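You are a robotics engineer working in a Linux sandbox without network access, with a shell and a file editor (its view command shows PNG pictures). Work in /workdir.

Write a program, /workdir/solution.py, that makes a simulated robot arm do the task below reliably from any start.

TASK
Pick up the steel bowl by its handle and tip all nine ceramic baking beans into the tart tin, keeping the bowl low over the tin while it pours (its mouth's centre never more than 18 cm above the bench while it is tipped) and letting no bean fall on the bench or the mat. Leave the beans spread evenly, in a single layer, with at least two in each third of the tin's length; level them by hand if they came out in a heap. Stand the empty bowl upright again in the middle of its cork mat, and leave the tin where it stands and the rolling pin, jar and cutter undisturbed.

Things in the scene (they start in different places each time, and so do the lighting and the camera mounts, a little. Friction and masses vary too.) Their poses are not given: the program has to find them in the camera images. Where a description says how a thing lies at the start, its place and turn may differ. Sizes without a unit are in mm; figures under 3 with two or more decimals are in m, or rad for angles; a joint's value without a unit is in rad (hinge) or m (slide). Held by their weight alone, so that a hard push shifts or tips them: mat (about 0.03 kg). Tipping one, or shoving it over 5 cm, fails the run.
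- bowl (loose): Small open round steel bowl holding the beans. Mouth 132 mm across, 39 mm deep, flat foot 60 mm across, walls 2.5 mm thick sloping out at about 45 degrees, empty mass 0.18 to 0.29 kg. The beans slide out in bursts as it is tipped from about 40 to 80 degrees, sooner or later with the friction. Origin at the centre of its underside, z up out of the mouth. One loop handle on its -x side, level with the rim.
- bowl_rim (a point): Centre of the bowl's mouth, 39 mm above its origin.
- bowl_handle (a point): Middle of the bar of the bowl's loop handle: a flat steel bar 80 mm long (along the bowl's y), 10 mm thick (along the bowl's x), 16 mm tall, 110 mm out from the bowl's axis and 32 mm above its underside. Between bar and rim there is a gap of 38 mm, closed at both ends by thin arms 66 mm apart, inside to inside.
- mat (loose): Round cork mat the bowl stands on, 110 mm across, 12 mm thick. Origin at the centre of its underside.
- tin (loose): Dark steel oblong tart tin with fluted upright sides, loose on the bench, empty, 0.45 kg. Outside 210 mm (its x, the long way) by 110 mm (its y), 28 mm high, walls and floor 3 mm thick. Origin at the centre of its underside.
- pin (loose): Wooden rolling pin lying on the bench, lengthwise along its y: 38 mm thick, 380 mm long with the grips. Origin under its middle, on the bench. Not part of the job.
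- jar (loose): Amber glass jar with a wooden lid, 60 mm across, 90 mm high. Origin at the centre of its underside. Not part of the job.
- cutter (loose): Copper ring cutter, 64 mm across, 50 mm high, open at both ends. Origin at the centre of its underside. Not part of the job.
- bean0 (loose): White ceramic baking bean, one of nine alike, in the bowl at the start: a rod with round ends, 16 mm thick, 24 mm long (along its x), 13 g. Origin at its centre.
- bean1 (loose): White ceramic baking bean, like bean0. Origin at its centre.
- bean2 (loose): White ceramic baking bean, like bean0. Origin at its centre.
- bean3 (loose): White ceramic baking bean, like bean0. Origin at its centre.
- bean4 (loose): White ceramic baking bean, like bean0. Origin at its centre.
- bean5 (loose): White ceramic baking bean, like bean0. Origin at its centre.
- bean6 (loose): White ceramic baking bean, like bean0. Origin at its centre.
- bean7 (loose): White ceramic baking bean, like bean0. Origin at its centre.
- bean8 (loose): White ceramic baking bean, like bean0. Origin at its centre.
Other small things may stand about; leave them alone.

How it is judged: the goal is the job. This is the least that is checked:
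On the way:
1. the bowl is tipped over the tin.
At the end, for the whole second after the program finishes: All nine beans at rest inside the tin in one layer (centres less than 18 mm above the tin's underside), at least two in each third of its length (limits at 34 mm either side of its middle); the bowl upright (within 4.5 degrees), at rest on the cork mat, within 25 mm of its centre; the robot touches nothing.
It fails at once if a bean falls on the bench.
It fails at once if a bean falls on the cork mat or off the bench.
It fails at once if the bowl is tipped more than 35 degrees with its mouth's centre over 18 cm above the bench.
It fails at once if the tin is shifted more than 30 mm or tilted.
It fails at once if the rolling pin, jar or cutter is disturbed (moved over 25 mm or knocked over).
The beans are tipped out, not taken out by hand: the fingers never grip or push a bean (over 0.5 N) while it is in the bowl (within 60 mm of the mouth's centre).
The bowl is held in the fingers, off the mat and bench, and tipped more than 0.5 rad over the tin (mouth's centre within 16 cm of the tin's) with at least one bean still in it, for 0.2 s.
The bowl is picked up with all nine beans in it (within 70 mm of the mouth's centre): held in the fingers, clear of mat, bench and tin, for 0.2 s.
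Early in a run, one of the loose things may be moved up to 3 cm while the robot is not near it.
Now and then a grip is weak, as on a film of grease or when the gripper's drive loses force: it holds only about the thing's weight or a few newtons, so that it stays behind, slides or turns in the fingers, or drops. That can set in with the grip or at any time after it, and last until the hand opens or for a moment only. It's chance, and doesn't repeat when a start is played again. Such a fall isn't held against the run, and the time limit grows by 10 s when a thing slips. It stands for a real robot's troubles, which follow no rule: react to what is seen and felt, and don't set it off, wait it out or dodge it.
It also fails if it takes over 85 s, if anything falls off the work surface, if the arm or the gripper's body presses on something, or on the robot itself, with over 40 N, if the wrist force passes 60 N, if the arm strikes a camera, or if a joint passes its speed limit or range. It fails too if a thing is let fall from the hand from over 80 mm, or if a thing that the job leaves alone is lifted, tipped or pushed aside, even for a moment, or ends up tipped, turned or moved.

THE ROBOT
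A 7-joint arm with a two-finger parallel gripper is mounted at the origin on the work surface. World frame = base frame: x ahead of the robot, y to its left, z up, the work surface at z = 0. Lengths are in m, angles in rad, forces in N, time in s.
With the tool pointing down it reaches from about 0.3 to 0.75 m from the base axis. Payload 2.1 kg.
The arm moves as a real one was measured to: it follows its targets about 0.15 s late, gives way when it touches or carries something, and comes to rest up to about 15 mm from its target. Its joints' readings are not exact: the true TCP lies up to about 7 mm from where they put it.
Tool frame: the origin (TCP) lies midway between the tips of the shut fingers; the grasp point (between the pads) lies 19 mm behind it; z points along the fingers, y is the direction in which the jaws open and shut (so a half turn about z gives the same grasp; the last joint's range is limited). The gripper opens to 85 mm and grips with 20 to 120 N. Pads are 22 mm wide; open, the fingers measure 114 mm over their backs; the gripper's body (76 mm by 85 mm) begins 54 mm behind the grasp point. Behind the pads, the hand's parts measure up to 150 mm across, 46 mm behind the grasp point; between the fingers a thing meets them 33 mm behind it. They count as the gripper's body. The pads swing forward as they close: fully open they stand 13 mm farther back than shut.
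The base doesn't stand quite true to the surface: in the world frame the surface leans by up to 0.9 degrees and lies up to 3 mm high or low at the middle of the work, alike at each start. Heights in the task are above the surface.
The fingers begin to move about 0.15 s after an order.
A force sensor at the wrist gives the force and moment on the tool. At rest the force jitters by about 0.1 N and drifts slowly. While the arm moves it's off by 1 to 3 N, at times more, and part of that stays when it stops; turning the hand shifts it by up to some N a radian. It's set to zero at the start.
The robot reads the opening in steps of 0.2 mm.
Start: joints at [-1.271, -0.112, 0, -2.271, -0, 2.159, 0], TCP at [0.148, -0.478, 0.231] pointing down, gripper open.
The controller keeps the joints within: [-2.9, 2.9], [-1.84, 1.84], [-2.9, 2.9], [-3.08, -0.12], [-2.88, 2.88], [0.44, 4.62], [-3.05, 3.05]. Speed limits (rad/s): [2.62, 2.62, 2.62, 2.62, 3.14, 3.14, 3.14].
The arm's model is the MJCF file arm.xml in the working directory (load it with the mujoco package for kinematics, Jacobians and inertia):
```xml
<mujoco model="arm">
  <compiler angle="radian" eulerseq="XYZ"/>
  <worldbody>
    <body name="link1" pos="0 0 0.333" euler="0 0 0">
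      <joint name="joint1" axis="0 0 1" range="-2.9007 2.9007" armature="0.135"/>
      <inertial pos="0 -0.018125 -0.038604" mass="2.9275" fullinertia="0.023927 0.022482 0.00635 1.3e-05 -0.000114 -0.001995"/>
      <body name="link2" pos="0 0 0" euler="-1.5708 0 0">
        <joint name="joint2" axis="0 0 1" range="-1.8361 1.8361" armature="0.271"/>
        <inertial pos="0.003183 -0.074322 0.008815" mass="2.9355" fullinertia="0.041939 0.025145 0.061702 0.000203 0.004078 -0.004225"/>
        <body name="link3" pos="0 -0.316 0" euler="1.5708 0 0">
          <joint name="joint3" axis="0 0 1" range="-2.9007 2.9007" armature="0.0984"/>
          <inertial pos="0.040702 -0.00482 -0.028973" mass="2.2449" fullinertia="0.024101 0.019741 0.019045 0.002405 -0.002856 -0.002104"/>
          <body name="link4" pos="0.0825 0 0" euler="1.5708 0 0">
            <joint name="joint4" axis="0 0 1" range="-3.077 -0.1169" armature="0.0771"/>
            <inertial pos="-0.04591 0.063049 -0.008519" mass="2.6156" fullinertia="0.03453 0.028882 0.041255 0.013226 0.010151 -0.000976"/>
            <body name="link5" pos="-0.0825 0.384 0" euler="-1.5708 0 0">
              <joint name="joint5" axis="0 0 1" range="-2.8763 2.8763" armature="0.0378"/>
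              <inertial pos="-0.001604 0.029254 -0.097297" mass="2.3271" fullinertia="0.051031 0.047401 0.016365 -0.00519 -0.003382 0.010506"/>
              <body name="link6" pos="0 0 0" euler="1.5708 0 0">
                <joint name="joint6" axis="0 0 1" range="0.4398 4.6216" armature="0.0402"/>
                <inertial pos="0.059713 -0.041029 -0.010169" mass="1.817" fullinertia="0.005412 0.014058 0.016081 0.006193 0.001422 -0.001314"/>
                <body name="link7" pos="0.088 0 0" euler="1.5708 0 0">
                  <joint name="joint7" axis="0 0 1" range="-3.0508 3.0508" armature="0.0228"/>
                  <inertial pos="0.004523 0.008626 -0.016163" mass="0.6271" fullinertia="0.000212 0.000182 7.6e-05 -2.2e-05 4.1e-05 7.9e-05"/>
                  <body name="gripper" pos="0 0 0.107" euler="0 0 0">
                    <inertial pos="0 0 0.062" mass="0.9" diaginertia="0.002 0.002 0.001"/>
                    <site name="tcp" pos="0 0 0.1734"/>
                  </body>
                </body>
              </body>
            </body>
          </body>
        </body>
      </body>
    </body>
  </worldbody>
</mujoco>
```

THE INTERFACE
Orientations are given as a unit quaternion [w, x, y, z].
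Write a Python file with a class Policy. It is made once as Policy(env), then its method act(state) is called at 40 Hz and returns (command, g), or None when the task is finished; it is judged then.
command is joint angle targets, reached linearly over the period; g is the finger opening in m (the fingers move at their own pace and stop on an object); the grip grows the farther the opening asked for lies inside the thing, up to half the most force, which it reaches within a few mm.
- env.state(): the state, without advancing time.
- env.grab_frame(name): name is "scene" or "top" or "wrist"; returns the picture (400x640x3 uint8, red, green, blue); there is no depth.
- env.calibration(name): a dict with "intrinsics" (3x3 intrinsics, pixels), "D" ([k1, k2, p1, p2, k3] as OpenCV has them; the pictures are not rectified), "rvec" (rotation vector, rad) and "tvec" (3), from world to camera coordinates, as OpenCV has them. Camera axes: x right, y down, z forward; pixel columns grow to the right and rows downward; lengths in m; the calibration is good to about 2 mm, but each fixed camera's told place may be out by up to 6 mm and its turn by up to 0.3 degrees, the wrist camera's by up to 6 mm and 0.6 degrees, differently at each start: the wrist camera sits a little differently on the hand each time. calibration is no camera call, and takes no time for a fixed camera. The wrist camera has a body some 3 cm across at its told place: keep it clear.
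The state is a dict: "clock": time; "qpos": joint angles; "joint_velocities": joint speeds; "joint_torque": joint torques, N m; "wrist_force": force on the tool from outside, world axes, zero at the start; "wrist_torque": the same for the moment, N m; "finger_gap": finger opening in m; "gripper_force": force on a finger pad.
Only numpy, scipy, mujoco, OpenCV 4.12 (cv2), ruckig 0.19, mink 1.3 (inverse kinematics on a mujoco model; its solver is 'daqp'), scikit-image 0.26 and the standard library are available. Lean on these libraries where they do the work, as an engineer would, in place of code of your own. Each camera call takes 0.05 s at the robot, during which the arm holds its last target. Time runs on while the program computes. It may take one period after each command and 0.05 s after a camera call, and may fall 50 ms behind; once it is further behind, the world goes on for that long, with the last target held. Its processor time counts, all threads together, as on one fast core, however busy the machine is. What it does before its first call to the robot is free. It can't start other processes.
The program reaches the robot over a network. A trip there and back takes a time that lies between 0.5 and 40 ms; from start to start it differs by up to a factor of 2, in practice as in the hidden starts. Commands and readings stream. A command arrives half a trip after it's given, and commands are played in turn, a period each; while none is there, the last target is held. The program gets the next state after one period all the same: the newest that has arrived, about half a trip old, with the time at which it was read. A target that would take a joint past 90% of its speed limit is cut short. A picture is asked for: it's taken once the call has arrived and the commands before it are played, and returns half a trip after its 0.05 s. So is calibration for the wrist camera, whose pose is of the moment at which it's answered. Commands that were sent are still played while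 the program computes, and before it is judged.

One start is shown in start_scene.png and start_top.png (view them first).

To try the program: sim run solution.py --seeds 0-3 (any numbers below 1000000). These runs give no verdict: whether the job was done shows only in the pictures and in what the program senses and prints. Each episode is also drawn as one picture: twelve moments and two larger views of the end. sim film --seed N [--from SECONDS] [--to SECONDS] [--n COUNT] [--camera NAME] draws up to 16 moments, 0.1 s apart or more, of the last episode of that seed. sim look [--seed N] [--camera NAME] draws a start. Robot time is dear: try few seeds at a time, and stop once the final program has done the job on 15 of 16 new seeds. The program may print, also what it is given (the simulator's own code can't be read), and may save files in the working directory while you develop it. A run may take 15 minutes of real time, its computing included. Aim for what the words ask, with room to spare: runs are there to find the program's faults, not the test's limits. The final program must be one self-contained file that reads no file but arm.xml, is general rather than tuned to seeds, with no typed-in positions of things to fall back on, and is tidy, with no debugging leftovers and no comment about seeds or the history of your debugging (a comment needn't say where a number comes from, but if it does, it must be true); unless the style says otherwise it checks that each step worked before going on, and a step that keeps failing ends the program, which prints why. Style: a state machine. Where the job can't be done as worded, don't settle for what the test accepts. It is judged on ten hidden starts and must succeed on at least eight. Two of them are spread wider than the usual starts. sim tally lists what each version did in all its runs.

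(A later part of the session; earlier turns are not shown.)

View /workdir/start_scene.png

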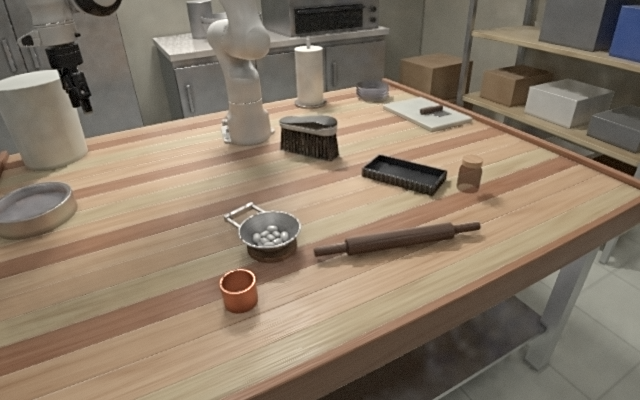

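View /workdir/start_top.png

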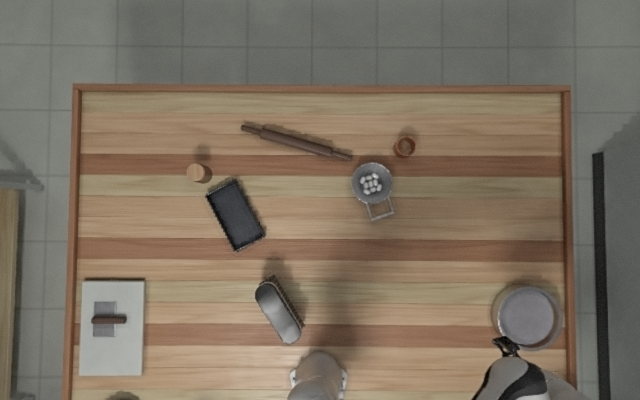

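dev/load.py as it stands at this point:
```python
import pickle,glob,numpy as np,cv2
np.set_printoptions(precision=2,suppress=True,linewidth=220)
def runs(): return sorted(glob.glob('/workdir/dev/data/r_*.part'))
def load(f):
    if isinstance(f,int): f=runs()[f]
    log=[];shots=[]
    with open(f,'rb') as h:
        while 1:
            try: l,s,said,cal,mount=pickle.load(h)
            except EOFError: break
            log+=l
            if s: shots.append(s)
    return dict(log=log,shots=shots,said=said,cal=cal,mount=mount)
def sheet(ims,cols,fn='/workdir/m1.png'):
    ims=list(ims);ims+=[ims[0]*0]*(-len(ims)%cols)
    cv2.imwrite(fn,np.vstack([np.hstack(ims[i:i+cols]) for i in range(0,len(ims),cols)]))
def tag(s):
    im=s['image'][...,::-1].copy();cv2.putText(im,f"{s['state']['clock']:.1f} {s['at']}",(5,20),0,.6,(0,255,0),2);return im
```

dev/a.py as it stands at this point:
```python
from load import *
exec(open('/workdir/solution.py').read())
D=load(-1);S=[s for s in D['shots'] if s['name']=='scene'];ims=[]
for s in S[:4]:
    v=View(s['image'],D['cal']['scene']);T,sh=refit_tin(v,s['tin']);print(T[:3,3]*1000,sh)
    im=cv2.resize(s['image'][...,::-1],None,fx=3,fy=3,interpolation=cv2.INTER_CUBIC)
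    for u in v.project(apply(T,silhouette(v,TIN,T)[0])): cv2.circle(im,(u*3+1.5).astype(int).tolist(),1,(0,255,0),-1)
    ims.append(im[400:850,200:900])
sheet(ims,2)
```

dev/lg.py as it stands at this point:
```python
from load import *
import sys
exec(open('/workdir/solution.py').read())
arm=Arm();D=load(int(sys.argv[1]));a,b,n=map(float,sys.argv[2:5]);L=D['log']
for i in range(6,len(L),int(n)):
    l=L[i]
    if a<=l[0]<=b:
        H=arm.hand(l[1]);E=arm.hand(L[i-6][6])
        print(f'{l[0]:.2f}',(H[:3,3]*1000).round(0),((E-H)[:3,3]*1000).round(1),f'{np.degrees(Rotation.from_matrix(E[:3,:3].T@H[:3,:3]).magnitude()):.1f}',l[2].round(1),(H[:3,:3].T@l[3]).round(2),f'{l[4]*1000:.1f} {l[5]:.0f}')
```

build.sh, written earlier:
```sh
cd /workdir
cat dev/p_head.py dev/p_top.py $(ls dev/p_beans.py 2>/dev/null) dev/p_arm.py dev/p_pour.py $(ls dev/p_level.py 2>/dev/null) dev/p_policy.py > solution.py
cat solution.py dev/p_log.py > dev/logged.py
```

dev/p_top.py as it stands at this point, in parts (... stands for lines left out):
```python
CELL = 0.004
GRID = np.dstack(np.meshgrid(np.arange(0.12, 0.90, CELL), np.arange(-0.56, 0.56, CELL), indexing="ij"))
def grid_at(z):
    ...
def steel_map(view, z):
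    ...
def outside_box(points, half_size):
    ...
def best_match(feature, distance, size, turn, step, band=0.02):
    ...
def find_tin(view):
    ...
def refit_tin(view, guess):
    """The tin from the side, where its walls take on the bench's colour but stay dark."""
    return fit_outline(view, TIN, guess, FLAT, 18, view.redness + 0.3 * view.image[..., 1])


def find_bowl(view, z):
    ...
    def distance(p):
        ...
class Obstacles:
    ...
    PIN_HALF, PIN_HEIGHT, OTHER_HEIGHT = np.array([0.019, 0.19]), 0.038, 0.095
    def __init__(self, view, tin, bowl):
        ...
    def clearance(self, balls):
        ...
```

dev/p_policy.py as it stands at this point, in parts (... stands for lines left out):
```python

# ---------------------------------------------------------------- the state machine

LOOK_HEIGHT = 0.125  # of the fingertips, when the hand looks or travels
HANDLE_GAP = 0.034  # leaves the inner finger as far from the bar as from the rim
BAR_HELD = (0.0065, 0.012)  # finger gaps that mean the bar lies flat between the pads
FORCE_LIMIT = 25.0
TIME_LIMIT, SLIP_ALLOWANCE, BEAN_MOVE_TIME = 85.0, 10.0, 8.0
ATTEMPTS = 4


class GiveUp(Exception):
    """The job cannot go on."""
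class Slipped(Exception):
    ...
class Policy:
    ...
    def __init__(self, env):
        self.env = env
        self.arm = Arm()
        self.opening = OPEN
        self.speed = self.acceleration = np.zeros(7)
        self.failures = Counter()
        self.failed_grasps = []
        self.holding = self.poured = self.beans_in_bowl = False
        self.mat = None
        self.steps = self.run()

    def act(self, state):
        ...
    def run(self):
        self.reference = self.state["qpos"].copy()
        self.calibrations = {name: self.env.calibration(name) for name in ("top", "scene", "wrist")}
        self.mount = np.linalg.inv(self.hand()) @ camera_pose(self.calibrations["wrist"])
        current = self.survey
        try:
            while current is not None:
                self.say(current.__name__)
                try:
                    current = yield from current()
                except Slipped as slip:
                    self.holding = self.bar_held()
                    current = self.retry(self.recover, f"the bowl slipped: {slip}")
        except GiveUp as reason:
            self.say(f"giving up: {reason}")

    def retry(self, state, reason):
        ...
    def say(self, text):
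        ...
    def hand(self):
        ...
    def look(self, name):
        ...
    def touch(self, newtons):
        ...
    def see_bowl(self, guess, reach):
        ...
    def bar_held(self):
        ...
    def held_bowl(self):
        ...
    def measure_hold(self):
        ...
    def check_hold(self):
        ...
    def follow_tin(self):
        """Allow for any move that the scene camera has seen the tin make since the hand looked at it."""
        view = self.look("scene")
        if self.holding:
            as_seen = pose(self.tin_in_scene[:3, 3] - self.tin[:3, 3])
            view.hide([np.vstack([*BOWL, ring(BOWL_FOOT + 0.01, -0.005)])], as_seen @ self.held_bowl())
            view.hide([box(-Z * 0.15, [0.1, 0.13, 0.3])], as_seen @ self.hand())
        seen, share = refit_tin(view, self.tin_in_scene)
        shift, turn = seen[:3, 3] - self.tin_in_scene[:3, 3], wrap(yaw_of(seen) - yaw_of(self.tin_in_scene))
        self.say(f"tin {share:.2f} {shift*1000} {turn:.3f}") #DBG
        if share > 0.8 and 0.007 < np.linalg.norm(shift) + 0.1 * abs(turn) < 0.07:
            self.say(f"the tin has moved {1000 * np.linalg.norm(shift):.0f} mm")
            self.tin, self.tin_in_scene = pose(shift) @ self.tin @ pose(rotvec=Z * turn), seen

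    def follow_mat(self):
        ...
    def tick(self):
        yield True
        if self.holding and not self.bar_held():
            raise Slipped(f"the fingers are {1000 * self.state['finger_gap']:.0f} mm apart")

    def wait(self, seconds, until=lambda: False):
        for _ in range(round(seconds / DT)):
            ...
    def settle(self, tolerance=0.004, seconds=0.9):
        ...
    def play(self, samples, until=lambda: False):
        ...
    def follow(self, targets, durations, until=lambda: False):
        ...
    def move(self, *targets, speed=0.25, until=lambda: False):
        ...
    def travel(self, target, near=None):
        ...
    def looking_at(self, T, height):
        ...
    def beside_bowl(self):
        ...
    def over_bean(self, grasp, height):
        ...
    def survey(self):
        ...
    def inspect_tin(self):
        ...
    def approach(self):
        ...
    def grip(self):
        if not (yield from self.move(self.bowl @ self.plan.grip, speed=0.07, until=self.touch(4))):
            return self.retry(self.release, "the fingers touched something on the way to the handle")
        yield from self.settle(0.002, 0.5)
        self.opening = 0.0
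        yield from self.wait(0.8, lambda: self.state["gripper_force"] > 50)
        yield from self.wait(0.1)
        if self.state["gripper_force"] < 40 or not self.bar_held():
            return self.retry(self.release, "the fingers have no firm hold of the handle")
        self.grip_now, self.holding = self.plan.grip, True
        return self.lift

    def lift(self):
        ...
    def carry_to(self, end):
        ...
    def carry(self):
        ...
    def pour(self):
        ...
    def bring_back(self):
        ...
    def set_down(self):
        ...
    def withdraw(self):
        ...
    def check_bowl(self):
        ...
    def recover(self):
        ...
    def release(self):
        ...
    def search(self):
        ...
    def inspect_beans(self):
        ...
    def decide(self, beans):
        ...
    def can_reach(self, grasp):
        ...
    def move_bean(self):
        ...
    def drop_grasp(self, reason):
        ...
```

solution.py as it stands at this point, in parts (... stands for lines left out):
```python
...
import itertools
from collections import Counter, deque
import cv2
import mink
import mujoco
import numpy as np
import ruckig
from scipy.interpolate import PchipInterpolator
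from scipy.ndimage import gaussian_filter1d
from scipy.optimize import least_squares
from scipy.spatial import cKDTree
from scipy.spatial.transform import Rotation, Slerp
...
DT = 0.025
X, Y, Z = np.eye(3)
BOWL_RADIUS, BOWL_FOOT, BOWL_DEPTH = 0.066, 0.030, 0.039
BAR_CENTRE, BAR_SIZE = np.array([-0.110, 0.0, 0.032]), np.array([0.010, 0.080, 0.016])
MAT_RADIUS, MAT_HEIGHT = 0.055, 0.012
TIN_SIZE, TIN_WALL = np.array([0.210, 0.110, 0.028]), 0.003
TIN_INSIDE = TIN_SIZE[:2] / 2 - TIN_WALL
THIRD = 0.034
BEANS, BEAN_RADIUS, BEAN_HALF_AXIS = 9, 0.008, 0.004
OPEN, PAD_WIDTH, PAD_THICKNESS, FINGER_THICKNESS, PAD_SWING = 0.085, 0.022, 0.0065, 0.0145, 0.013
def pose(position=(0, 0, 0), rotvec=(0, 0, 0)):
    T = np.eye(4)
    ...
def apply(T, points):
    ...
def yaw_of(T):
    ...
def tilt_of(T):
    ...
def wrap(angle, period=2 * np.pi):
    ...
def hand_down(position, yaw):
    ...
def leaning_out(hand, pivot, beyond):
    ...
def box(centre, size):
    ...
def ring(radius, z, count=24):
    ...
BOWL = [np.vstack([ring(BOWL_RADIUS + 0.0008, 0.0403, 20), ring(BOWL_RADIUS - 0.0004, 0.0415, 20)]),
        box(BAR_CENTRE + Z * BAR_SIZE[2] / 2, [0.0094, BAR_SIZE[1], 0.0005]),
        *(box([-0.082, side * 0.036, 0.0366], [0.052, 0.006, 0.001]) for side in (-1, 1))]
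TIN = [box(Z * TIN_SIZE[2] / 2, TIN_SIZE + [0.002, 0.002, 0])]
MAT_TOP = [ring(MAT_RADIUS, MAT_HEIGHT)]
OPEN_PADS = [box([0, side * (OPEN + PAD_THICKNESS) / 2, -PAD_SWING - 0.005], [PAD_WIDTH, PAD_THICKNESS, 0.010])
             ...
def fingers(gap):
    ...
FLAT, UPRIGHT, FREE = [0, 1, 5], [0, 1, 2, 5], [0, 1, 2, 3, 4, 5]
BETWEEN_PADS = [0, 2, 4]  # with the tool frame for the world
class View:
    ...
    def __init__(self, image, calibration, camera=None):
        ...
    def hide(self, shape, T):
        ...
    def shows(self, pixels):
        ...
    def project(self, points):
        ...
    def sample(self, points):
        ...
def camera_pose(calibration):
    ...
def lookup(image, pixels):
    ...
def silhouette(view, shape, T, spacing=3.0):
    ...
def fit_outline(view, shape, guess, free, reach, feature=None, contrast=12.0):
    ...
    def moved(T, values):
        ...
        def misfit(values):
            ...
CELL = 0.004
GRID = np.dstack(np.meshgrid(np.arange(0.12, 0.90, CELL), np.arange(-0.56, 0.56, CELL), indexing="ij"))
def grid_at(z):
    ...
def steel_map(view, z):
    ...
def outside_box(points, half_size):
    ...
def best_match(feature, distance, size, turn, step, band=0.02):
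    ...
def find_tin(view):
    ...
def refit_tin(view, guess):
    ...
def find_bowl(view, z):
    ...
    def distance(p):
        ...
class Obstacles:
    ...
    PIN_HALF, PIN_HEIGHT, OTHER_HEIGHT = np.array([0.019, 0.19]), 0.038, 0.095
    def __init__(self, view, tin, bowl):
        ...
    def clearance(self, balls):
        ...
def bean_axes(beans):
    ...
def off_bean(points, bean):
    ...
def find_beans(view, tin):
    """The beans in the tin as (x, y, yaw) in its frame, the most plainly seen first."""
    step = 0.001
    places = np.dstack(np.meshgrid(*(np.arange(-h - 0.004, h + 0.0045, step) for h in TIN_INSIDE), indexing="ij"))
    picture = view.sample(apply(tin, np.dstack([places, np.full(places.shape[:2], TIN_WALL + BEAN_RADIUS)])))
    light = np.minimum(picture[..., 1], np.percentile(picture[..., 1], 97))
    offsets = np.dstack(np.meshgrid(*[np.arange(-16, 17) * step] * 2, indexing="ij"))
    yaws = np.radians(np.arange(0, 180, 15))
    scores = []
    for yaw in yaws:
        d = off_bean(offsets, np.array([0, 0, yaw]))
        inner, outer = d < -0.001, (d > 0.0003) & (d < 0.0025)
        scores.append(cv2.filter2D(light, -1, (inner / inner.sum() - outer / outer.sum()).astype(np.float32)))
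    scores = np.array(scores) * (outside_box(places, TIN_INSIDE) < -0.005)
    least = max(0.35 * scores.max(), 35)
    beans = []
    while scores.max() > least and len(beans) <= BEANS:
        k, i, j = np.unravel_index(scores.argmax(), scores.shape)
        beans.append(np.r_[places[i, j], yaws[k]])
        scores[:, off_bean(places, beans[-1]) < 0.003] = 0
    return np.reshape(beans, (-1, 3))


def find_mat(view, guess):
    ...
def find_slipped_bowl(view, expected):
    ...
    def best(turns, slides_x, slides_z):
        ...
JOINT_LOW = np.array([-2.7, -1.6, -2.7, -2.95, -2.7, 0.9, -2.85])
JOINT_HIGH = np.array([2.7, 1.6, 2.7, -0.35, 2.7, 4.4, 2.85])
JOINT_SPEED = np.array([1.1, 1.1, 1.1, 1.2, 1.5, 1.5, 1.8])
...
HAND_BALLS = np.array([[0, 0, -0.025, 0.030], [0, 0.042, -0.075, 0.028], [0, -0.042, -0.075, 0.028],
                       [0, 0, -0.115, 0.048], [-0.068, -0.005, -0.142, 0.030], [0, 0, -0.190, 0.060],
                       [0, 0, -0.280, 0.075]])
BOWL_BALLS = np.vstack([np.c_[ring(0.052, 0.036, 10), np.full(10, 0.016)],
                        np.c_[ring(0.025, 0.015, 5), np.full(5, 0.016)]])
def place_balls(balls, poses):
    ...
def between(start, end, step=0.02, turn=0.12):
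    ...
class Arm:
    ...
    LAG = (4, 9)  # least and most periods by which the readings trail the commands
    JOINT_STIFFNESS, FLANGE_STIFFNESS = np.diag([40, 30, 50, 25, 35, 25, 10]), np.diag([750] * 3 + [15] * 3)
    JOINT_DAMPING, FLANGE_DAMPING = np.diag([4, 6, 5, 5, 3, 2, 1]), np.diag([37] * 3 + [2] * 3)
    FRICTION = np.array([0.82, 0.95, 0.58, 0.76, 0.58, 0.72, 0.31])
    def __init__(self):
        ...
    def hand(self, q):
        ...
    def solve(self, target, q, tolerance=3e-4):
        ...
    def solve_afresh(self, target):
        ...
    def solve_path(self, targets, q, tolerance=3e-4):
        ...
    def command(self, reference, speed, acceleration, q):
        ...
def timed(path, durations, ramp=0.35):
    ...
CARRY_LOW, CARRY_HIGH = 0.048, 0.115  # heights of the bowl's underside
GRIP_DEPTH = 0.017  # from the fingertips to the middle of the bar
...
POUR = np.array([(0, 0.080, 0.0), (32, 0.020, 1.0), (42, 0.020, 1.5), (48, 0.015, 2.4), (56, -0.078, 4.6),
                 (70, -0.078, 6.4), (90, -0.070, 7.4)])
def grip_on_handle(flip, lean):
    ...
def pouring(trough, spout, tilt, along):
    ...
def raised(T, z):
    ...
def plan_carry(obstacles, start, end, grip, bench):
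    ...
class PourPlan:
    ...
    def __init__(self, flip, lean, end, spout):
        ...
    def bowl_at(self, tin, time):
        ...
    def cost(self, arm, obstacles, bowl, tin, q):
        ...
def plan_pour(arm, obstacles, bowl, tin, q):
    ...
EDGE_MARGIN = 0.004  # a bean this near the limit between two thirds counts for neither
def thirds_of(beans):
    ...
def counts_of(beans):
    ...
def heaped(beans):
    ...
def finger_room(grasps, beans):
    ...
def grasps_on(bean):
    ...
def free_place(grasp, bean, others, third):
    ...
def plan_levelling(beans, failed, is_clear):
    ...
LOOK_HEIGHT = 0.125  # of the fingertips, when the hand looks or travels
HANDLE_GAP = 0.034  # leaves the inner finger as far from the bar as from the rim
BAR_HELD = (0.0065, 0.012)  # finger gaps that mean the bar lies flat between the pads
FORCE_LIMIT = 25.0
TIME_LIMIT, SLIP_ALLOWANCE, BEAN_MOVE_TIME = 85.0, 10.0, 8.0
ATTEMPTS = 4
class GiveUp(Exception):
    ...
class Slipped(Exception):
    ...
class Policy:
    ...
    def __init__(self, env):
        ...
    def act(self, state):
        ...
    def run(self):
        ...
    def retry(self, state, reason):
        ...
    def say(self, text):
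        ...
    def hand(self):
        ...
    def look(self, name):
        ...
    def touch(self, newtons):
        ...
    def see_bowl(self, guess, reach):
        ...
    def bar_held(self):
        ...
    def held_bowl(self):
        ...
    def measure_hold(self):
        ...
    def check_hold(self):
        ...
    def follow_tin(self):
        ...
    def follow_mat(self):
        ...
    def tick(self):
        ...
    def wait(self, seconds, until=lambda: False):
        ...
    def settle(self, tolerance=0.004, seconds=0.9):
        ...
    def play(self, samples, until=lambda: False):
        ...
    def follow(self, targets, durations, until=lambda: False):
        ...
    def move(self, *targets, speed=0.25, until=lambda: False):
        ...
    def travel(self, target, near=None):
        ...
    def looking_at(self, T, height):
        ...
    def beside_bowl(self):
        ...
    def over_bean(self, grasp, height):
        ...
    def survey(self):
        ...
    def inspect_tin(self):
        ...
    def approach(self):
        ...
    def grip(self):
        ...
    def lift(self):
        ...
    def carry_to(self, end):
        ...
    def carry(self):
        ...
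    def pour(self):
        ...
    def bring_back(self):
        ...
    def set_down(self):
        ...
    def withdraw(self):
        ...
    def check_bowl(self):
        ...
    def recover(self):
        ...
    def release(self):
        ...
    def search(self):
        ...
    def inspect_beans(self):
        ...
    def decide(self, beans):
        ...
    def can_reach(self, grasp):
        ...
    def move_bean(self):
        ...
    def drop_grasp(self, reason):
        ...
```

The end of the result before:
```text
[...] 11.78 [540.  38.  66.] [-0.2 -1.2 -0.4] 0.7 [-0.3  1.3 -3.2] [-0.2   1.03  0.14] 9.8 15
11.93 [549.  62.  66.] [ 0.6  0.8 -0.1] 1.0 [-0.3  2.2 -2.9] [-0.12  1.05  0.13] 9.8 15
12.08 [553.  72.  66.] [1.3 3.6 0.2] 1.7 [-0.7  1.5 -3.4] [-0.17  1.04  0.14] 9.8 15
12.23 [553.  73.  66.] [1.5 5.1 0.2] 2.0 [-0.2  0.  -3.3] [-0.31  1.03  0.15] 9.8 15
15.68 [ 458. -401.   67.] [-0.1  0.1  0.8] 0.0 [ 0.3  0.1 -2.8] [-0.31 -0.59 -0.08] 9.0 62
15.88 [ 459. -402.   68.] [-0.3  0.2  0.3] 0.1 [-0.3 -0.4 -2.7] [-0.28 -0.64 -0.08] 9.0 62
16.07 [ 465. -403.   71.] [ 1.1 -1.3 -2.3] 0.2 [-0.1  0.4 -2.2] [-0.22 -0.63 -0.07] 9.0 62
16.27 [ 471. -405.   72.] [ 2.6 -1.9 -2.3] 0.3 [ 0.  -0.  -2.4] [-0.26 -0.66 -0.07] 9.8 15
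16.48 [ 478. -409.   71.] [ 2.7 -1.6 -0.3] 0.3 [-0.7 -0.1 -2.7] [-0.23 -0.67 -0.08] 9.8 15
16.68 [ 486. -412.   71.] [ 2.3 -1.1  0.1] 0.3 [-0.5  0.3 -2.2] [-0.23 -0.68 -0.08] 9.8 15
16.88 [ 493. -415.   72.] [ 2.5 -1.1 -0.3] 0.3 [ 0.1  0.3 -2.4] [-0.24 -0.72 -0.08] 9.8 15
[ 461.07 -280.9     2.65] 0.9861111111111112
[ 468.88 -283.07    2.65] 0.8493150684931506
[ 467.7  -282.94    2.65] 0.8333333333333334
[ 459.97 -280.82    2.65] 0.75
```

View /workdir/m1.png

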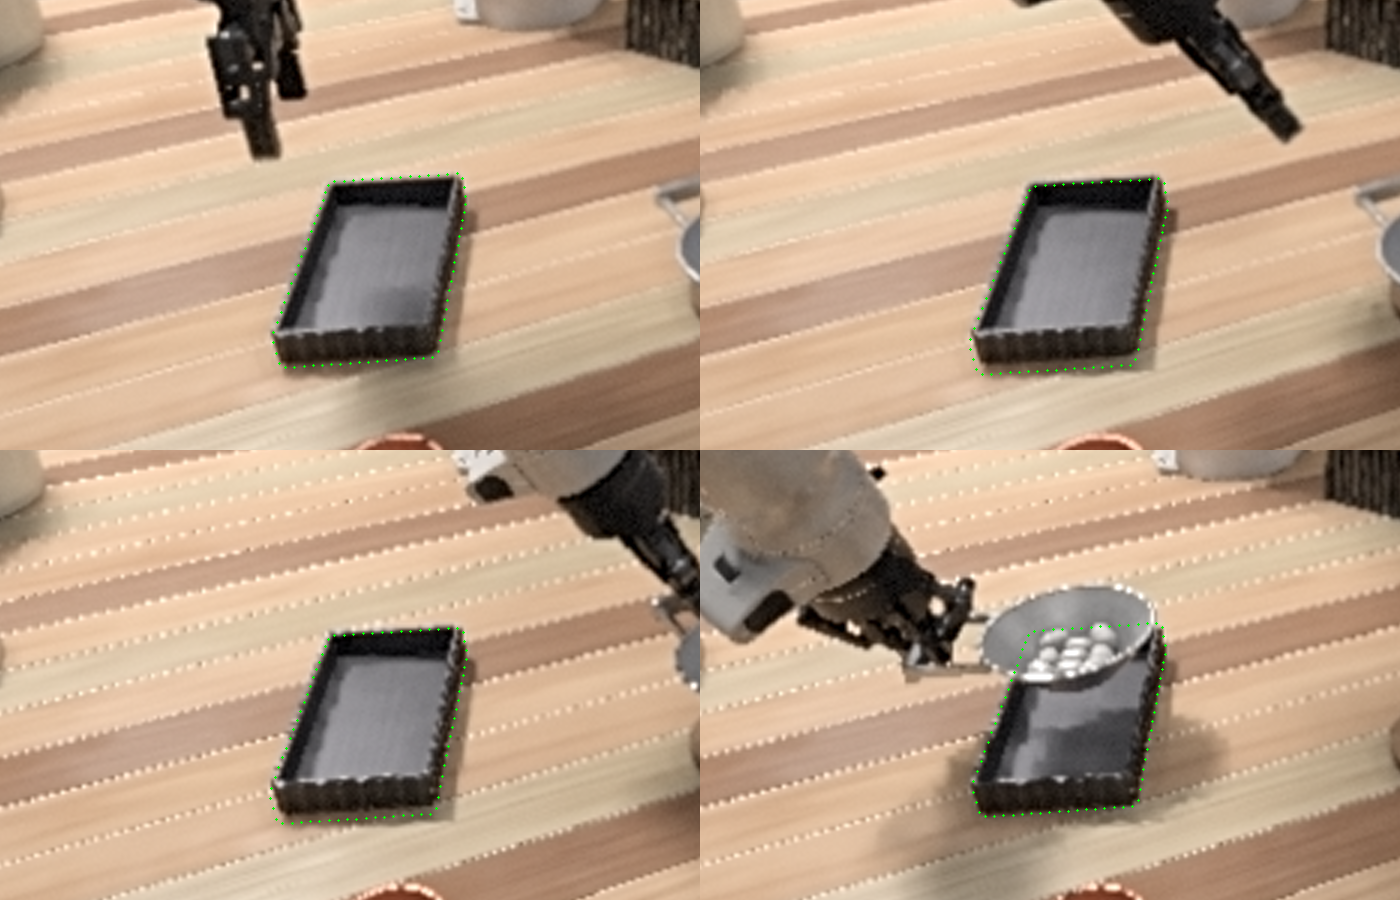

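```bash
cd /workdir; cat > dev/a.py <<'E'
from load import *
exec(open('/workdir/solution.py').read())
for nm,f in (('mix',lambda v:v.redness+.3*v.image[...,1]),('log',lambda v:60*np.log(v.image[...,0]+15)),('logmix',lambda v:40*np.log(np.maximum(v.redness+.5*v.image[...,1],0)+10))):
  E=[]
  for k in range(6,len(runs())):
    D=load(k);S=[s for s in D['shots'] if s['name']=='scene']
    v=View(S[0]['image'],D['cal']['scene']);T0,sh=fit_outline(v,TIN,S[0]['tin'],FLAT,18,f(v));o=[]
    for s in S[1:4]:
        v=View(s['image'],D['cal']['scene'])
        if s['state']['gripper_force']>10:
            A=pose(T0[:3,3]-S[0]['tin'][:3,3]);v.hide([np.vstack([*BOWL, ring(BOWL_FOOT + 0.01, -0.005)])],A@s['hand']@np.linalg.inv(s['grip']));v.hide([box(-Z * 0.15, [0.1, 0.13, 0.3])],A@s['hand'])
        for d in ([0,0,0],[.025,.015,0],[-.01,-.028,0]):
            T,sh=fit_outline(v,TIN,pose(d)@T0,FLAT,18,f(v));o.append(np.linalg.norm((T-T0)[:2,3]*1000)*(1 if sh>.8 else -1))
    E.append(o)
  print(nm);print(np.array(E).round(0).astype(int).T)
E
python dev/a.py
```

```text
mix
[[2 0 0 0 0 0 0 0 8]
 [2 0 0 0 0 0 0 0 8]
 [2 0 0 0 0 0 0 0 8]
 [2 0 0 0 1 0 0 1 8]
 [2 0 0 0 1 0 0 1 8]
 [2 0 0 0 1 0 0 1 7]
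 [5 2 2 1 1 3 2 2 2]
 [5 2 2 2 1 3 2 2 2]
 [5 2 2 1 1 3 2 2 2]]
log
[[0 0 0 0 0 0 0 0 0]
 [0 0 0 0 0 0 0 0 1]
 [0 0 0 0 0 0 0 0 0]
 [0 0 0 0 1 0 0 0 0]
 [0 0 0 0 1 0 0 0 0]
 [0 0 0 0 1 0 0 0 0]
 [5 2 2 2 1 4 3 2 3]
 [5 2 2 2 1 5 3 3 3]
 [5 2 2 2 1 5 3 3 3]]
logmix
[[0 0 0 0 0 0 0 0 0]
 [0 0 0 0 0 0 0 0 0]
 [0 0 0 0 0 0 0 0 0]
 [0 0 0 0 1 0 0 0 0]
 [0 0 0 0 1 0 0 0 0]
 [0 0 0 0 1 0 0 0 0]
 [5 2 2 2 1 5 3 3 3]
 [6 2 2 2 1 5 3 3 3]
 [5 2 2 2 1 6 3 3 3]]
```

```bash
cd /workdir; python - <<'E'
s=open('dev/p_top.py').read()
s=s.replace("view.redness + 0.3 * view.image[..., 1])","np.log(view.image[..., 0] + 15), 0.2)")
open('dev/p_top.py','w').write(s)
s=open('dev/p_policy.py').read()
s=s.replace("0.007 < np.linalg.norm(shift) + 0.1","0.009 < np.linalg.norm(shift) + 0.1")
s=s.replace('''mm apart")
''','''mm apart")
        if self.holding and self.firm and self.state["gripper_force"] < FIRM_GRIP:
            raise Slipped("the grip has gone slack")
''')
s=s.replace("self.holding = self.bar_held()","self.holding, self.firm = self.bar_held(), False")
s=s.replace("self.holding = self.poured =","self.holding = self.firm = self.poured =")
s=s.replace("self.grip_now, self.holding = self.plan.grip, True","self.grip_now, self.holding, self.firm = self.plan.grip, True, True")
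s=s.replace('["gripper_force"] < 40 or','["gripper_force"] < FIRM_GRIP or').replace("FORCE_LIMIT = 25.0","FIRM_GRIP, FORCE_LIMIT = 30.0, 25.0")
open('dev/p_policy.py','w').write(s)
E
sh dev/build.sh
f(){ cat dev/logged.py dev/p_fault.py > dev/fault$1.py; echo "FAULT=$2" >> dev/fault$1.py; sim run dev/fault$1.py --seeds $1 | grep -v -E "^ +[0-9.]+ s  \[" ; }
f 12 "('carry',0.6,99,.0114)"; f 13 "('pour',3.2,99,.016)"
```

```text
seed 12: stopped at 85.00 s: out of time (85.0 s, 2.77 s of it while the program computed)
  peaks (forces smoothed over 0.04 s; joint_speed as a share of its limit): {'wrist_N': 6.94, 'joint_speed': 0.61}
  printed:
    dev/data/r_1799220787.875.pkl
      0.0 s  survey
      0.1 s  inspect_tin
      3.2 s  approach
      3.2 s  plan [180.  60.] [ 0.  -0.9 -0.5]
      6.9 s  grip
      9.0 s  lift
     10.4 s  hold 0.97 [-0.5  0.   1.7]
     10.5 s  tin 0.96 [ 0.1 -0.1  0. ] -0.001
     10.5 s  carry
    FAULT at 11.0833
     11.3 s  the bowl slipped: the grip has gone slack
     11.3 s  recover
     11.3 s  bring_back
     11.4 s  mat 0.88 [-4.4 -3.8  0. ]
     12.8 s  hold 0.00 [0. 0. 0.]
     12.8 s  set_down
     17.0 s  check_bowl
     17.1 s  the bowl stands 8 mm off the mat's centre, tilted 20 deg
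     17.1 s  the bowl does not stand properly on the mat
     17.1 s  search
     18.4 s  tin 0.86 [ 0.4 -0.6  0. ] 0.013
     18.4 s  approach
     18.4 s  plan [180.  60.] [ 0.  -0.9 -0.5]
     22.1 s  grip
     24.0 s  lift
     25.5 s  hold 0.97 [0.3 0.  0.6]
     25.6 s  tin 0.89 [-1.4 -1.5  0. ] 0.021
     25.6 s  carry
     27.5 s  tin 1.00 [-1.9 -0.7  0. ] 0.004
     27.6 s  mat 0.96 [1.4 8.5 0. ]
     28.2 s  pour
     41.0 s  bring_back
     41.1 s  mat 0.96 [ 0.2 -0.   0. ]
     43.5 s  hold 0.97 [0.2 0.  1.2]
     43.5 s  set_down
     46.7 s  check_bowl
     46.8 s  the bowl stands 3 mm off the mat's centre, tilted 2 deg
     46.8 s  inspect_beans
     48.7 s  there are still beans in the bowl
     48.7 s  approach
     48.7 s  plan [180.  60.] [ 0.  -0.9 -0.5]
     52.5 s  grip
     54.7 s  lift
     56.0 s  hold 0.98 [-0.1  0.   2.1]
     56.1 s  tin 0.96 [0.2 0.  0. ] 0.000
     56.1 s  carry
     58.4 s  tin 1.00 [-2.1 -0.8  0. ] 0.004
     58.5 s  mat 0.96 [-0.5  0.5  0. ]
     59.1 s  pour
     71.6 s  bring_back
     71.6 s  mat 0.96 [ 0.2 -0.1  0. ]
     74.0 s  hold 0.98 [-0.1  0.  -0.1]
     74.0 s  set_down
     77.3 s  check_bowl
     77.4 s  the bowl stands 4 mm off the mat's centre, tilted 2 deg
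     77.4 s  inspect_beans
     79.3 s  there are still beans in the bowl
     79.3 s  approach
     79.3 s  plan [180.  60.] [ 0.  -0.9 -0.5]
     83.2 s  grip
seed 12 drawn, picture: /workdir/pics/film_21_12.png
1 run
seed 13: ran (85.14 s, 1.77 s of it while the program computed)
  peaks (forces smoothed over 0.04 s; joint_speed as a share of its limit): {'wrist_N': 8.96, 'joint_speed': 0.59}
  printed:
    dev/data/r_1799221048.597.pkl
      0.0 s  survey
      0.1 s  inspect_tin
      2.5 s  approach
      2.5 s  plan [ 0. 60.] [ 0.  -0.9 -0.5]
      5.3 s  grip
      7.3 s  lift
      8.7 s  hold 0.92 [-0.1  0.   0.5]
      8.8 s  tin 0.99 [-1.   1.1  0. ] -0.024
      8.8 s  carry
     10.6 s  tin 0.98 [-3.8  1.7  0. ] -0.034
     10.6 s  mat 0.88 [-5.1 -4.1  0. ]
     11.3 s  pour
    FAULT at 14.5
     14.7 s  the bowl slipped: the grip has gone slack
     14.7 s  recover
     14.7 s  bring_back
     14.8 s  mat 0.92 [0.7 0.2 0. ]
     14.8 s  the bowl slipped: the fingers are 16 mm apart
     14.8 s  recover
     17.5 s  release
     18.9 s  search
     20.5 s  tin 0.73 [-6.7  1.2  0. ] -0.065
     20.5 s  approach
     20.5 s  plan [ 0. 60.] [ 0.  -0.9 -0.5]
     23.3 s  grip
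     25.1 s  lift
     26.7 s  hold 0.94 [-0.3  0.   2.3]
     26.8 s  tin 0.98 [-6.5  1.2  0. ] -0.064
     26.8 s  the tin has moved 7 mm
     26.8 s  carry
     28.0 s  tin 0.98 [-0.4  1.6  0. ] 0.004
     28.1 s  mat 0.88 [-0.6 -0.1  0. ]
     28.7 s  pour
     40.5 s  bring_back
     40.6 s  mat 0.92 [ 0.1 -0.   0. ]
     42.2 s  hold 0.96 [-0.1  0.  -0.1]
     42.2 s  set_down
     45.6 s  check_bowl
     45.7 s  the bowl stands 3 mm off the mat's centre, tilted 1 deg
     45.7 s  inspect_beans
     47.2 s  beans per third: [0 8 0]
     47.2 s  move_bean
     52.9 s  12.0 0
     53.2 s  inspect_beans
     55.0 s  beans per third: [0 8 0]
     55.0 s  move_bean
     60.7 s  13.1 51
     61.0 s  inspect_beans
     62.8 s  beans per third: [1 7 0]
     62.8 s  move_bean
     68.1 s  19.8 59
     68.4 s  inspect_beans
     69.8 s  beans per third: [1 6 1]
     69.8 s  move_bean
     75.0 s  19.8 59
     75.3 s  inspect_beans
     76.7 s  beans per third: [2 5 1]
     76.7 s  move_bean
     82.0 s  19.7 59
     82.3 s  inspect_beans
     83.8 s  beans per third: [2 4 2]
     83.8 s  done
seed 13 drawn, picture: /workdir/pics/film_22_13.png
1 run
```

```bash
cd /workdir; sim film --seed 12 --from 11.1 --to 18 --n 16 --camera scene; sim film --seed 13 --from 14.5 --to 26 --n 16 --camera scene; python - <<'E'
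import sys;sys.path.insert(0,'dev')
from load import *
ims=[]
D=load(-2);W=[s for s in D['shots'] if s['name']=='wrist'];ims+=[tag(s) for s in W if 11<s['state']['clock']<22 or 46<s['state']['clock']<49]
D=load(-1);W=[s for s in D['shots'] if s['name']=='wrist'];ims+=[tag(s) for s in W if 15<s['state']['clock']<24 or 47<s['state']['clock']<56]
sheet(ims,4)
for t,x in D['said']:
    if 19<t<24 or t>47: print(round(t,1),x)
E
python dev/lg.py -2 11.1 13 4
```

View /workdir/m1.png

```text
picture: /workdir/pics/part_1_12.png
picture: /workdir/pics/part_2_13.png
20.5 tin 0.73 [-6.7  1.2  0. ] -0.065
20.5 [ 481.7 -241.9    8.6] 7.3 0.99
20.5 approach
20.5 plan [ 0. 60.] [ 0.  -0.9 -0.5]
22.1 [ 476.4 -238.8    3.5] 5.7 0.99
23.3 [ 477.4 -238.5    5.1] 5.7 0.97
23.3 grip
47.2 beans per third: [0 8 0]
47.2 [-29. -24. -13.  -6.  -4.  -3.   2.  20.  34.]
47.2 move_bean
47.2 [-32.  -3.  90.  23.] [-71.5   8. ] 3.5
49.5 [ 0.8  0.1 -1.2] 0.65
50.6 [0.3 0.1 2.7] [-0.6  0.3  4. ]
52.9 12.0 0
53.2 inspect_beans
55.0 beans per third: [0 8 0]
55.0 [-29. -24. -12.  -6.  -4.  -3.   2.  20.  34.]
55.0 move_bean
55.0 [-35.  -2.  90.  26.] [-74.5  -4. ] 4.2
57.3 [ 1.1 -0.5 -1.1] 0.66
58.4 [ 0.4 -0.   2.7] [ 0.8 -0.4  1.1]
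60.7 13.1 51
61.0 inspect_beans
62.8 beans per third: [1 7 0]
62.8 [-68. -24. -13.  -6.  -4.  -3.   2.  20.  34.]
62.8 move_bean
62.8 [-6. 19. 15. 34.] [56.1 24. ] 3.3
64.4 [ 0.8  0.7 -0.1] 0.58
65.7 [-0.1  0.6  1.5] [-0.3 -0.3  1.4]
68.1 19.8 59
68.4 inspect_beans
69.8 beans per third: [1 6 1]
69.8 [-69. -26. -13.  -5.  -4.   2.  20.  33.  51.]
69.8 move_bean
69.8 [-13.  36.   0.  34.] [-64.4  26. ] 5.0
71.4 [ 0.4  1.1 -0.8] 0.70
72.7 [-0.8  0.4  2.4] [ 0.1 -0.5  0. ]
75.0 19.8 59
75.3 inspect_beans
76.7 beans per third: [2 5 1]
76.7 [-69. -66. -26.  -5.  -5.   1.  20.  33.  51.]
76.7 move_bean
76.7 [ 1.  4.  0. 34.] [64.4 -2. ] 5.0
78.3 [ 1.   0.5 -0.5] 0.64
79.5 [-0.7  0.6  2. ] [ 0.1 -0.4  0.1]
82.0 19.7 59
82.3 inspect_beans
83.8 beans per third: [2 4 2]
83.8 [-69. -67. -29.  -5.  -5.  19.  31.  50.  58.]
83.8 done
11.13 [470. -78.  68.] [-1.9 -1.2 -0.4] 1.2 [ 1.2 -0.3 -3.4] [-0.31  1.27  0.19] 9.0 61
11.23 [487. -65.  68.] [-1.3 -1.3  0. ] 0.7 [ 0.2 -0.1 -3.6] [-0.32  1.29  0.19] 9.0 61
11.42 [519. -39.  72.] [-15.3 -14.   -3.8] 6.6 [ 1.   1.6 -0. ] [ 0.11  0.71 -0.01] 11.4 0
11.52 [530. -29.  72.] [-13.4 -13.   -4.1] 4.5 [4.3 4.4 1.5] [ 0.46  0.82 -0.02] 11.4 0
11.62 [524. -36.  69.] [-8.5 -7.3 -1.3] 2.1 [1.1 2.6 0.4] [ 0.23  0.71 -0.01] 11.4 0
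11.72 [512. -54.  69.] [-0.4  8.6 -1.7] 1.2 [ 0.1 -0.1  0.1] [-0.08  0.75 -0.01] 11.4 0
11.82 [499. -68.  73.] [ 3.5 16.  -4.9] 3.0 [-0.1 -1.9 -0.1] [-0.13  0.78  0.  ] 11.4 0
11.92 [484. -73.  74.] [ 4.5 11.1 -6.4] 3.5 [1.3 0.4 0.7] [-0.    0.7  -0.01] 11.4 0
12.02 [468. -78.  72.] [ 4.4  3.4 -4.3] 3.2 [1.3 0.4 0.6] [ 0.1   0.65 -0.01] 11.4 0
12.12 [450. -89.  69.] [ 4.6  1.5 -0.8] 3.1 [0.2 1.1 0.5] [ 0.03  0.67 -0.01] 11.4 0
12.22 [ 434. -103.   66.] [4.8 3.8 1.4] 2.9 [-1.6 -1.1 -0.7] [-0.09  0.74 -0.01] 11.4 0
12.32 [ 424. -114.   67.] [4.3 5.8 1.3] 2.4 [-2.2 -1.5  0.3] [-0.13  0.8  -0.01] 11.4 0
12.42 [ 419. -119.   68.] [ 3.1  4.5 -0.1] 1.6 [-2.2 -0.8 -0.3] [-0.11  0.79 -0.01] 11.4 0
12.52 [ 418. -117.   69.] [ 1.6  1.5 -1.6] 0.9 [-0.5  0.3  0.2] [ 0.    0.71 -0.01] 11.4 0
12.62 [ 419. -116.   70.] [ 1. -0. -2.] 0.6 [-0.5  0.5 -0.4] [-0.    0.72 -0.01] 11.4 0
12.80 [ 419. -115.   70.] [ 0.8 -0.9 -2. ] 0.5 [-0.4  0.1  0.2] [ 0.02  0.72 -0.01] 11.4 0
12.90 [ 419. -115.   70.] [ 0.8 -1.  -2. ] 0.5 [-0.5  0.5  0. ] [ 0.02  0.71 -0.01] 11.4 0
13.00 [ 419. -115.   69.] [ 0.9 -1.  -2. ] 0.5 [-0.4  0.4  0.3] [ 0.01  0.69 -0.02] 11.4 0
```

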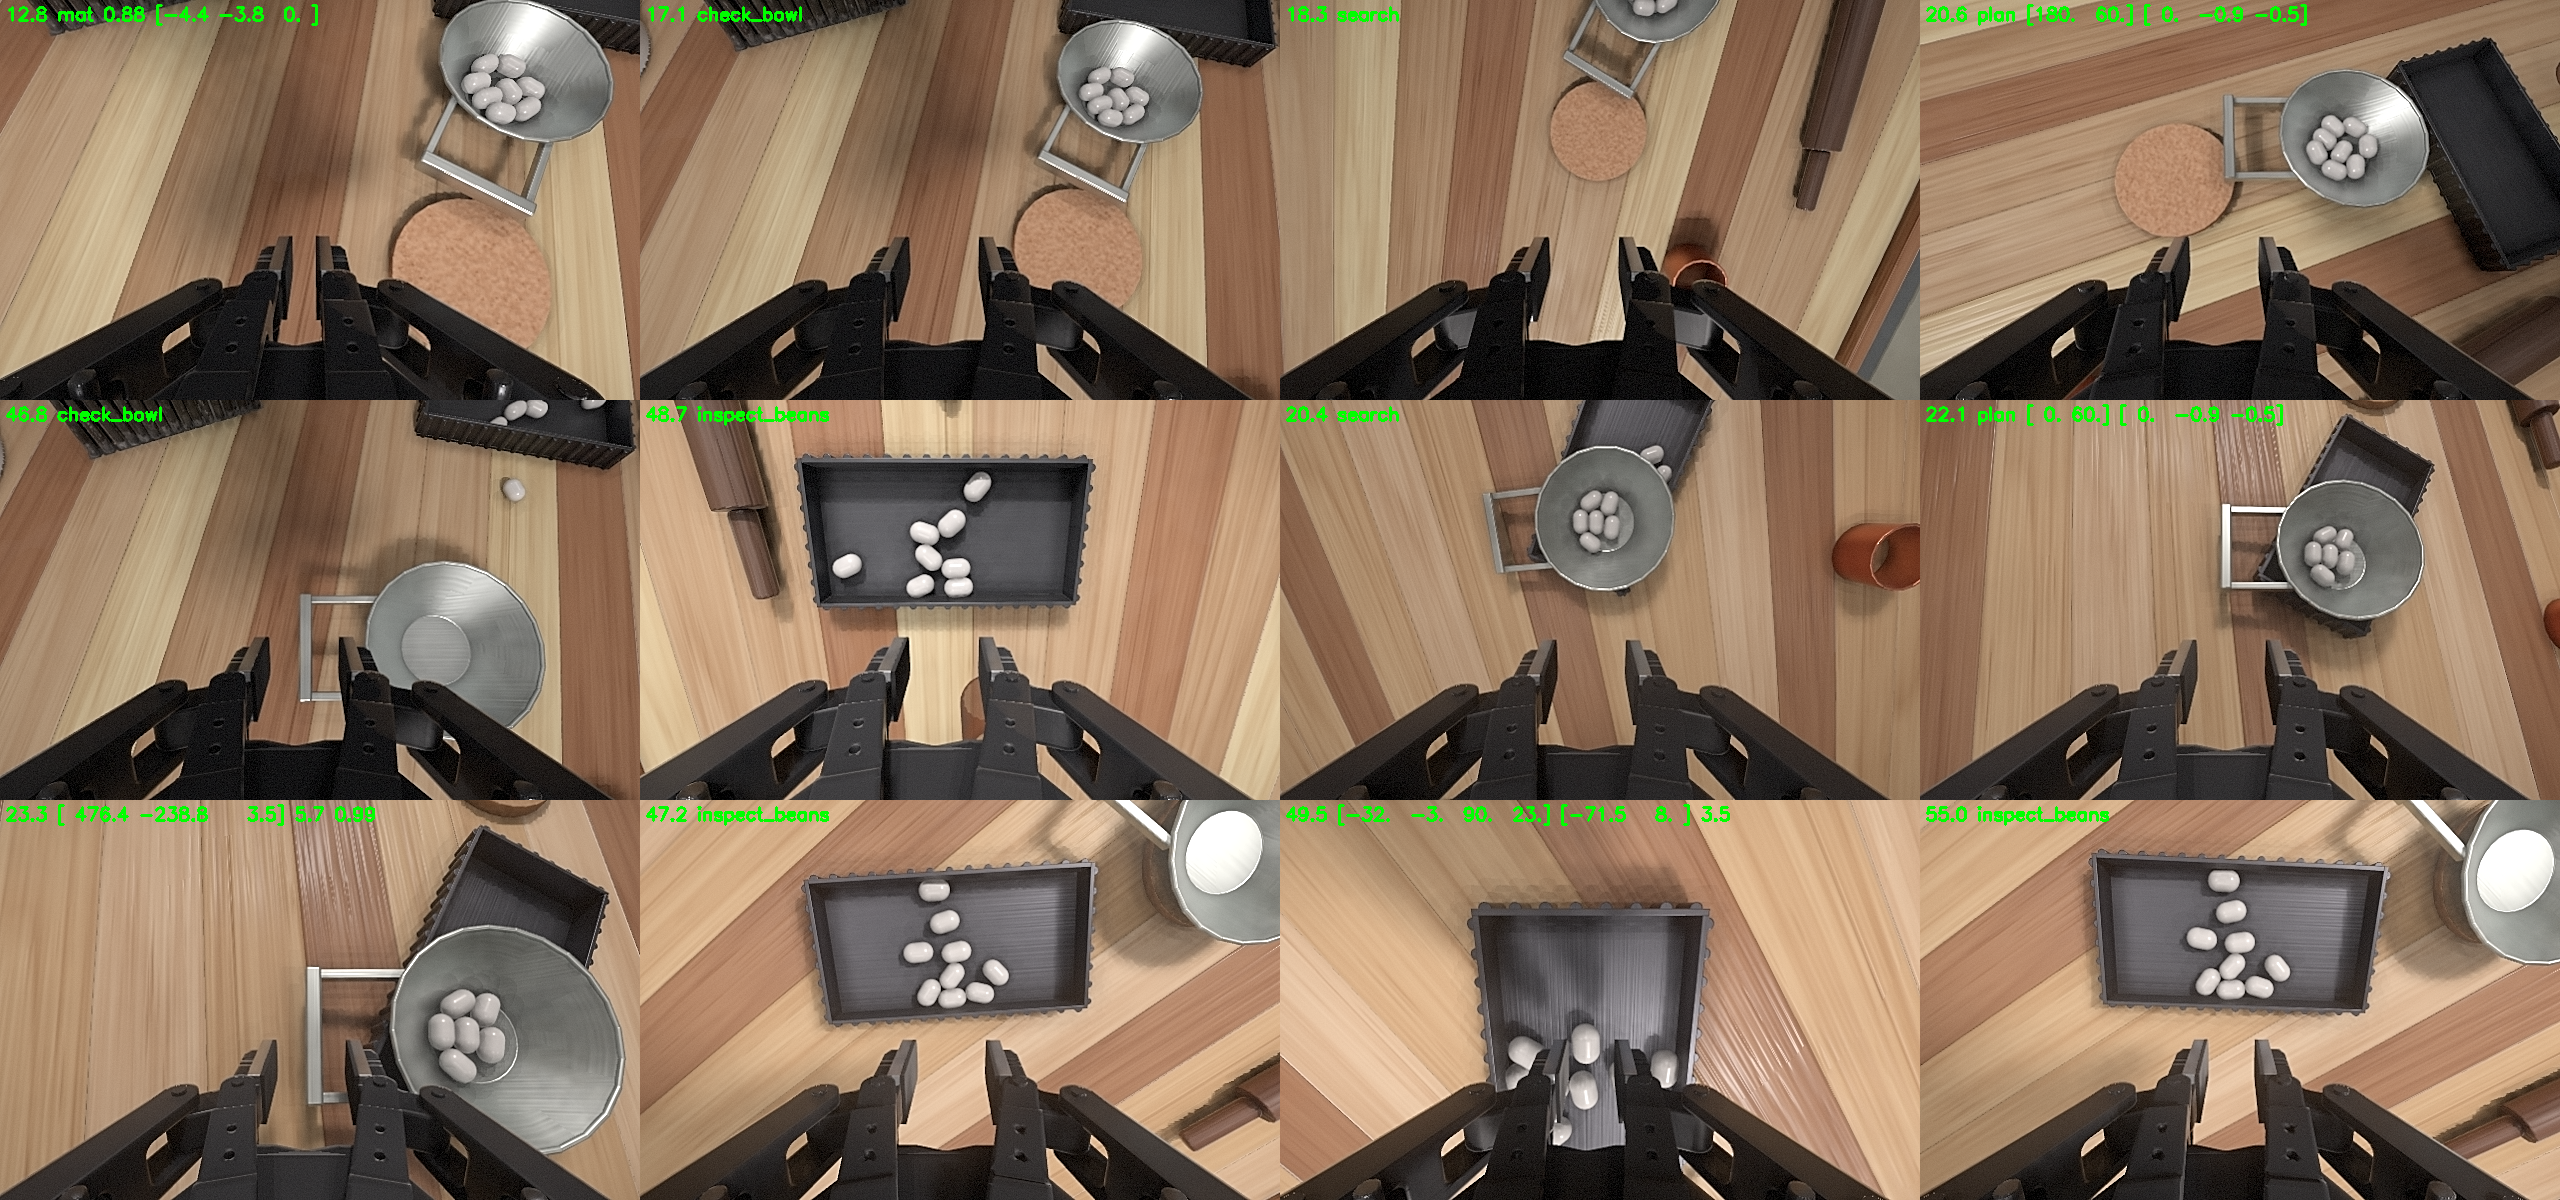

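```bash
cd /workdir; cat > dev/a.py <<'E'
from load import *
exec(open('/workdir/solution.py').read().replace("beans.append(np.r_[places[i, j], yaws[k]])","beans.append(np.r_[places[i, j], yaws[k]]);SC.append(round(scores.max()))").replace("max(0.35 * scores.max(), 35)","10"))
for k in range(6,len(runs())):
    D=load(k)
    for s in D['shots']:
        if s['name']=='wrist' and (s['at']=='check_bowl' or s['at'].startswith('plan')):
            v=View(s['image'],D['cal']['wrist'],s['camera']);v.hide(fingers(.034),s['hand']);T,sh=fit_outline(v,BOWL,s['bowl'],FREE,30);SC=[]
            b=find_beans(v,T);print(k,s['at'][:5],round(sh,2),[(x,int(np.hypot(*y[:2])*1000)) for x,y in zip(SC,b)][:5])
    for s in D['shots']:
        if s['name']=='wrist' and s['at']=='inspect_beans':
            v=View(s['image'],D['cal']['wrist'],s['camera']);T,sh=fit_outline(v,TIN,s['tin'],FREE,30);SC=[];b=find_beans(v,T);print('     tin',SC[0],SC[8:],round(np.degrees(tilt_of(T)),1));break
E
python dev/a.py
```

```text
6 plan  0.99 [(74, 31), (69, 30), (66, 18), (60, 26), (59, 16)]
6 check 1.0 [(47, 41), (40, 32), (36, 78), (32, 88), (31, 67)]
     tin 156 [125, 22] 1.2
7 plan  1.0 [(83, 32), (82, 29), (69, 28), (62, 15), (60, 32)]
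7 check 1.0 [(47, 80), (31, 58), (30, 98), (26, 76), (26, 59)]
     tin 139 [118, 17] 1.5
8 plan  0.99 [(94, 29), (89, 33), (74, 19), (67, 31), (65, 27)]
8 check 0.99 [(48, 81), (46, 83), (36, 92), (33, 86), (32, 68)]
     tin 154 [125, 19] 2.0
9 plan  0.93 [(76, 31), (76, 35), (74, 29), (67, 14), (66, 19)]
9 check 1.0 [(40, 41), (32, 67), (30, 78), (25, 46), (24, 79)]
     tin 157 [137, 21] 1.5
10 plan  0.99 [(97, 29), (95, 31), (93, 35), (88, 18), (86, 24)]
10 check 1.0 [(32, 68), (28, 18), (27, 96), (26, 35), (26, 86)]
     tin 167 [139, 19] 1.6
11 plan  0.94 [(91, 36), (89, 30), (88, 31), (81, 19), (80, 22)]
11 check 1.0 [(46, 70), (40, 21), (39, 18), (39, 41), (37, 18)]
     tin 140 [115, 36] 1.8
12 plan  0.99 [(78, 31), (64, 30), (62, 23), (56, 20), (53, 15)]
12 check 1.0 [(57, 101), (51, 96), (47, 74), (42, 44), (34, 23)]
     tin 171 [94, 22] 1.2
13 plan  0.98 [(76, 35), (76, 31), (71, 26), (71, 30), (69, 18)]
13 check 1.0 [(33, 75), (29, 77), (28, 42), (26, 69), (24, 105)]
     tin 142 [108, 13] 1.3
14 plan  0.99 [(86, 30), (82, 30), (75, 26), (73, 20), (66, 15)]
14 check 1.0 [(41, 98), (41, 44), (37, 72), (33, 98), (32, 24)]
     tin 132 [115, 33] 1.6
15 plan  0.99 [(86, 31), (85, 30), (80, 26), (78, 18), (75, 22)]
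15 check 0.08 [(61, 27), (50, 69), (46, 73), (39, 26), (39, 49)]
15 plan  0.86 [(97, 3), (96, 21), (84, 25), (83, 26), (82, 25)]
15 check 1.0 [(61, 41), (51, 92), (42, 100), (39, 48), (39, 94)]
15 plan  0.99 [(30, 94), (28, 92), (26, 32), (26, 97), (24, 95)]
15 check 1.0 [(60, 41), (51, 91), (41, 100), (39, 47), (39, 95)]
15 plan  0.99 [(29, 94), (27, 91), (26, 32), (25, 97), (24, 95)]
     tin 169 [16, 15] 1.8
16 plan  0.91 [(87, 30), (81, 31), (79, 22), (79, 36), (75, 4)]
16 plan  0.61 [(79, 25), (77, 23), (72, 28), (71, 7), (71, 22)]
16 check 1.0 [(43, 70), (41, 42), (41, 89), (36, 97), (31, 93)]
     tin 139 [113, 24] 1.1
```

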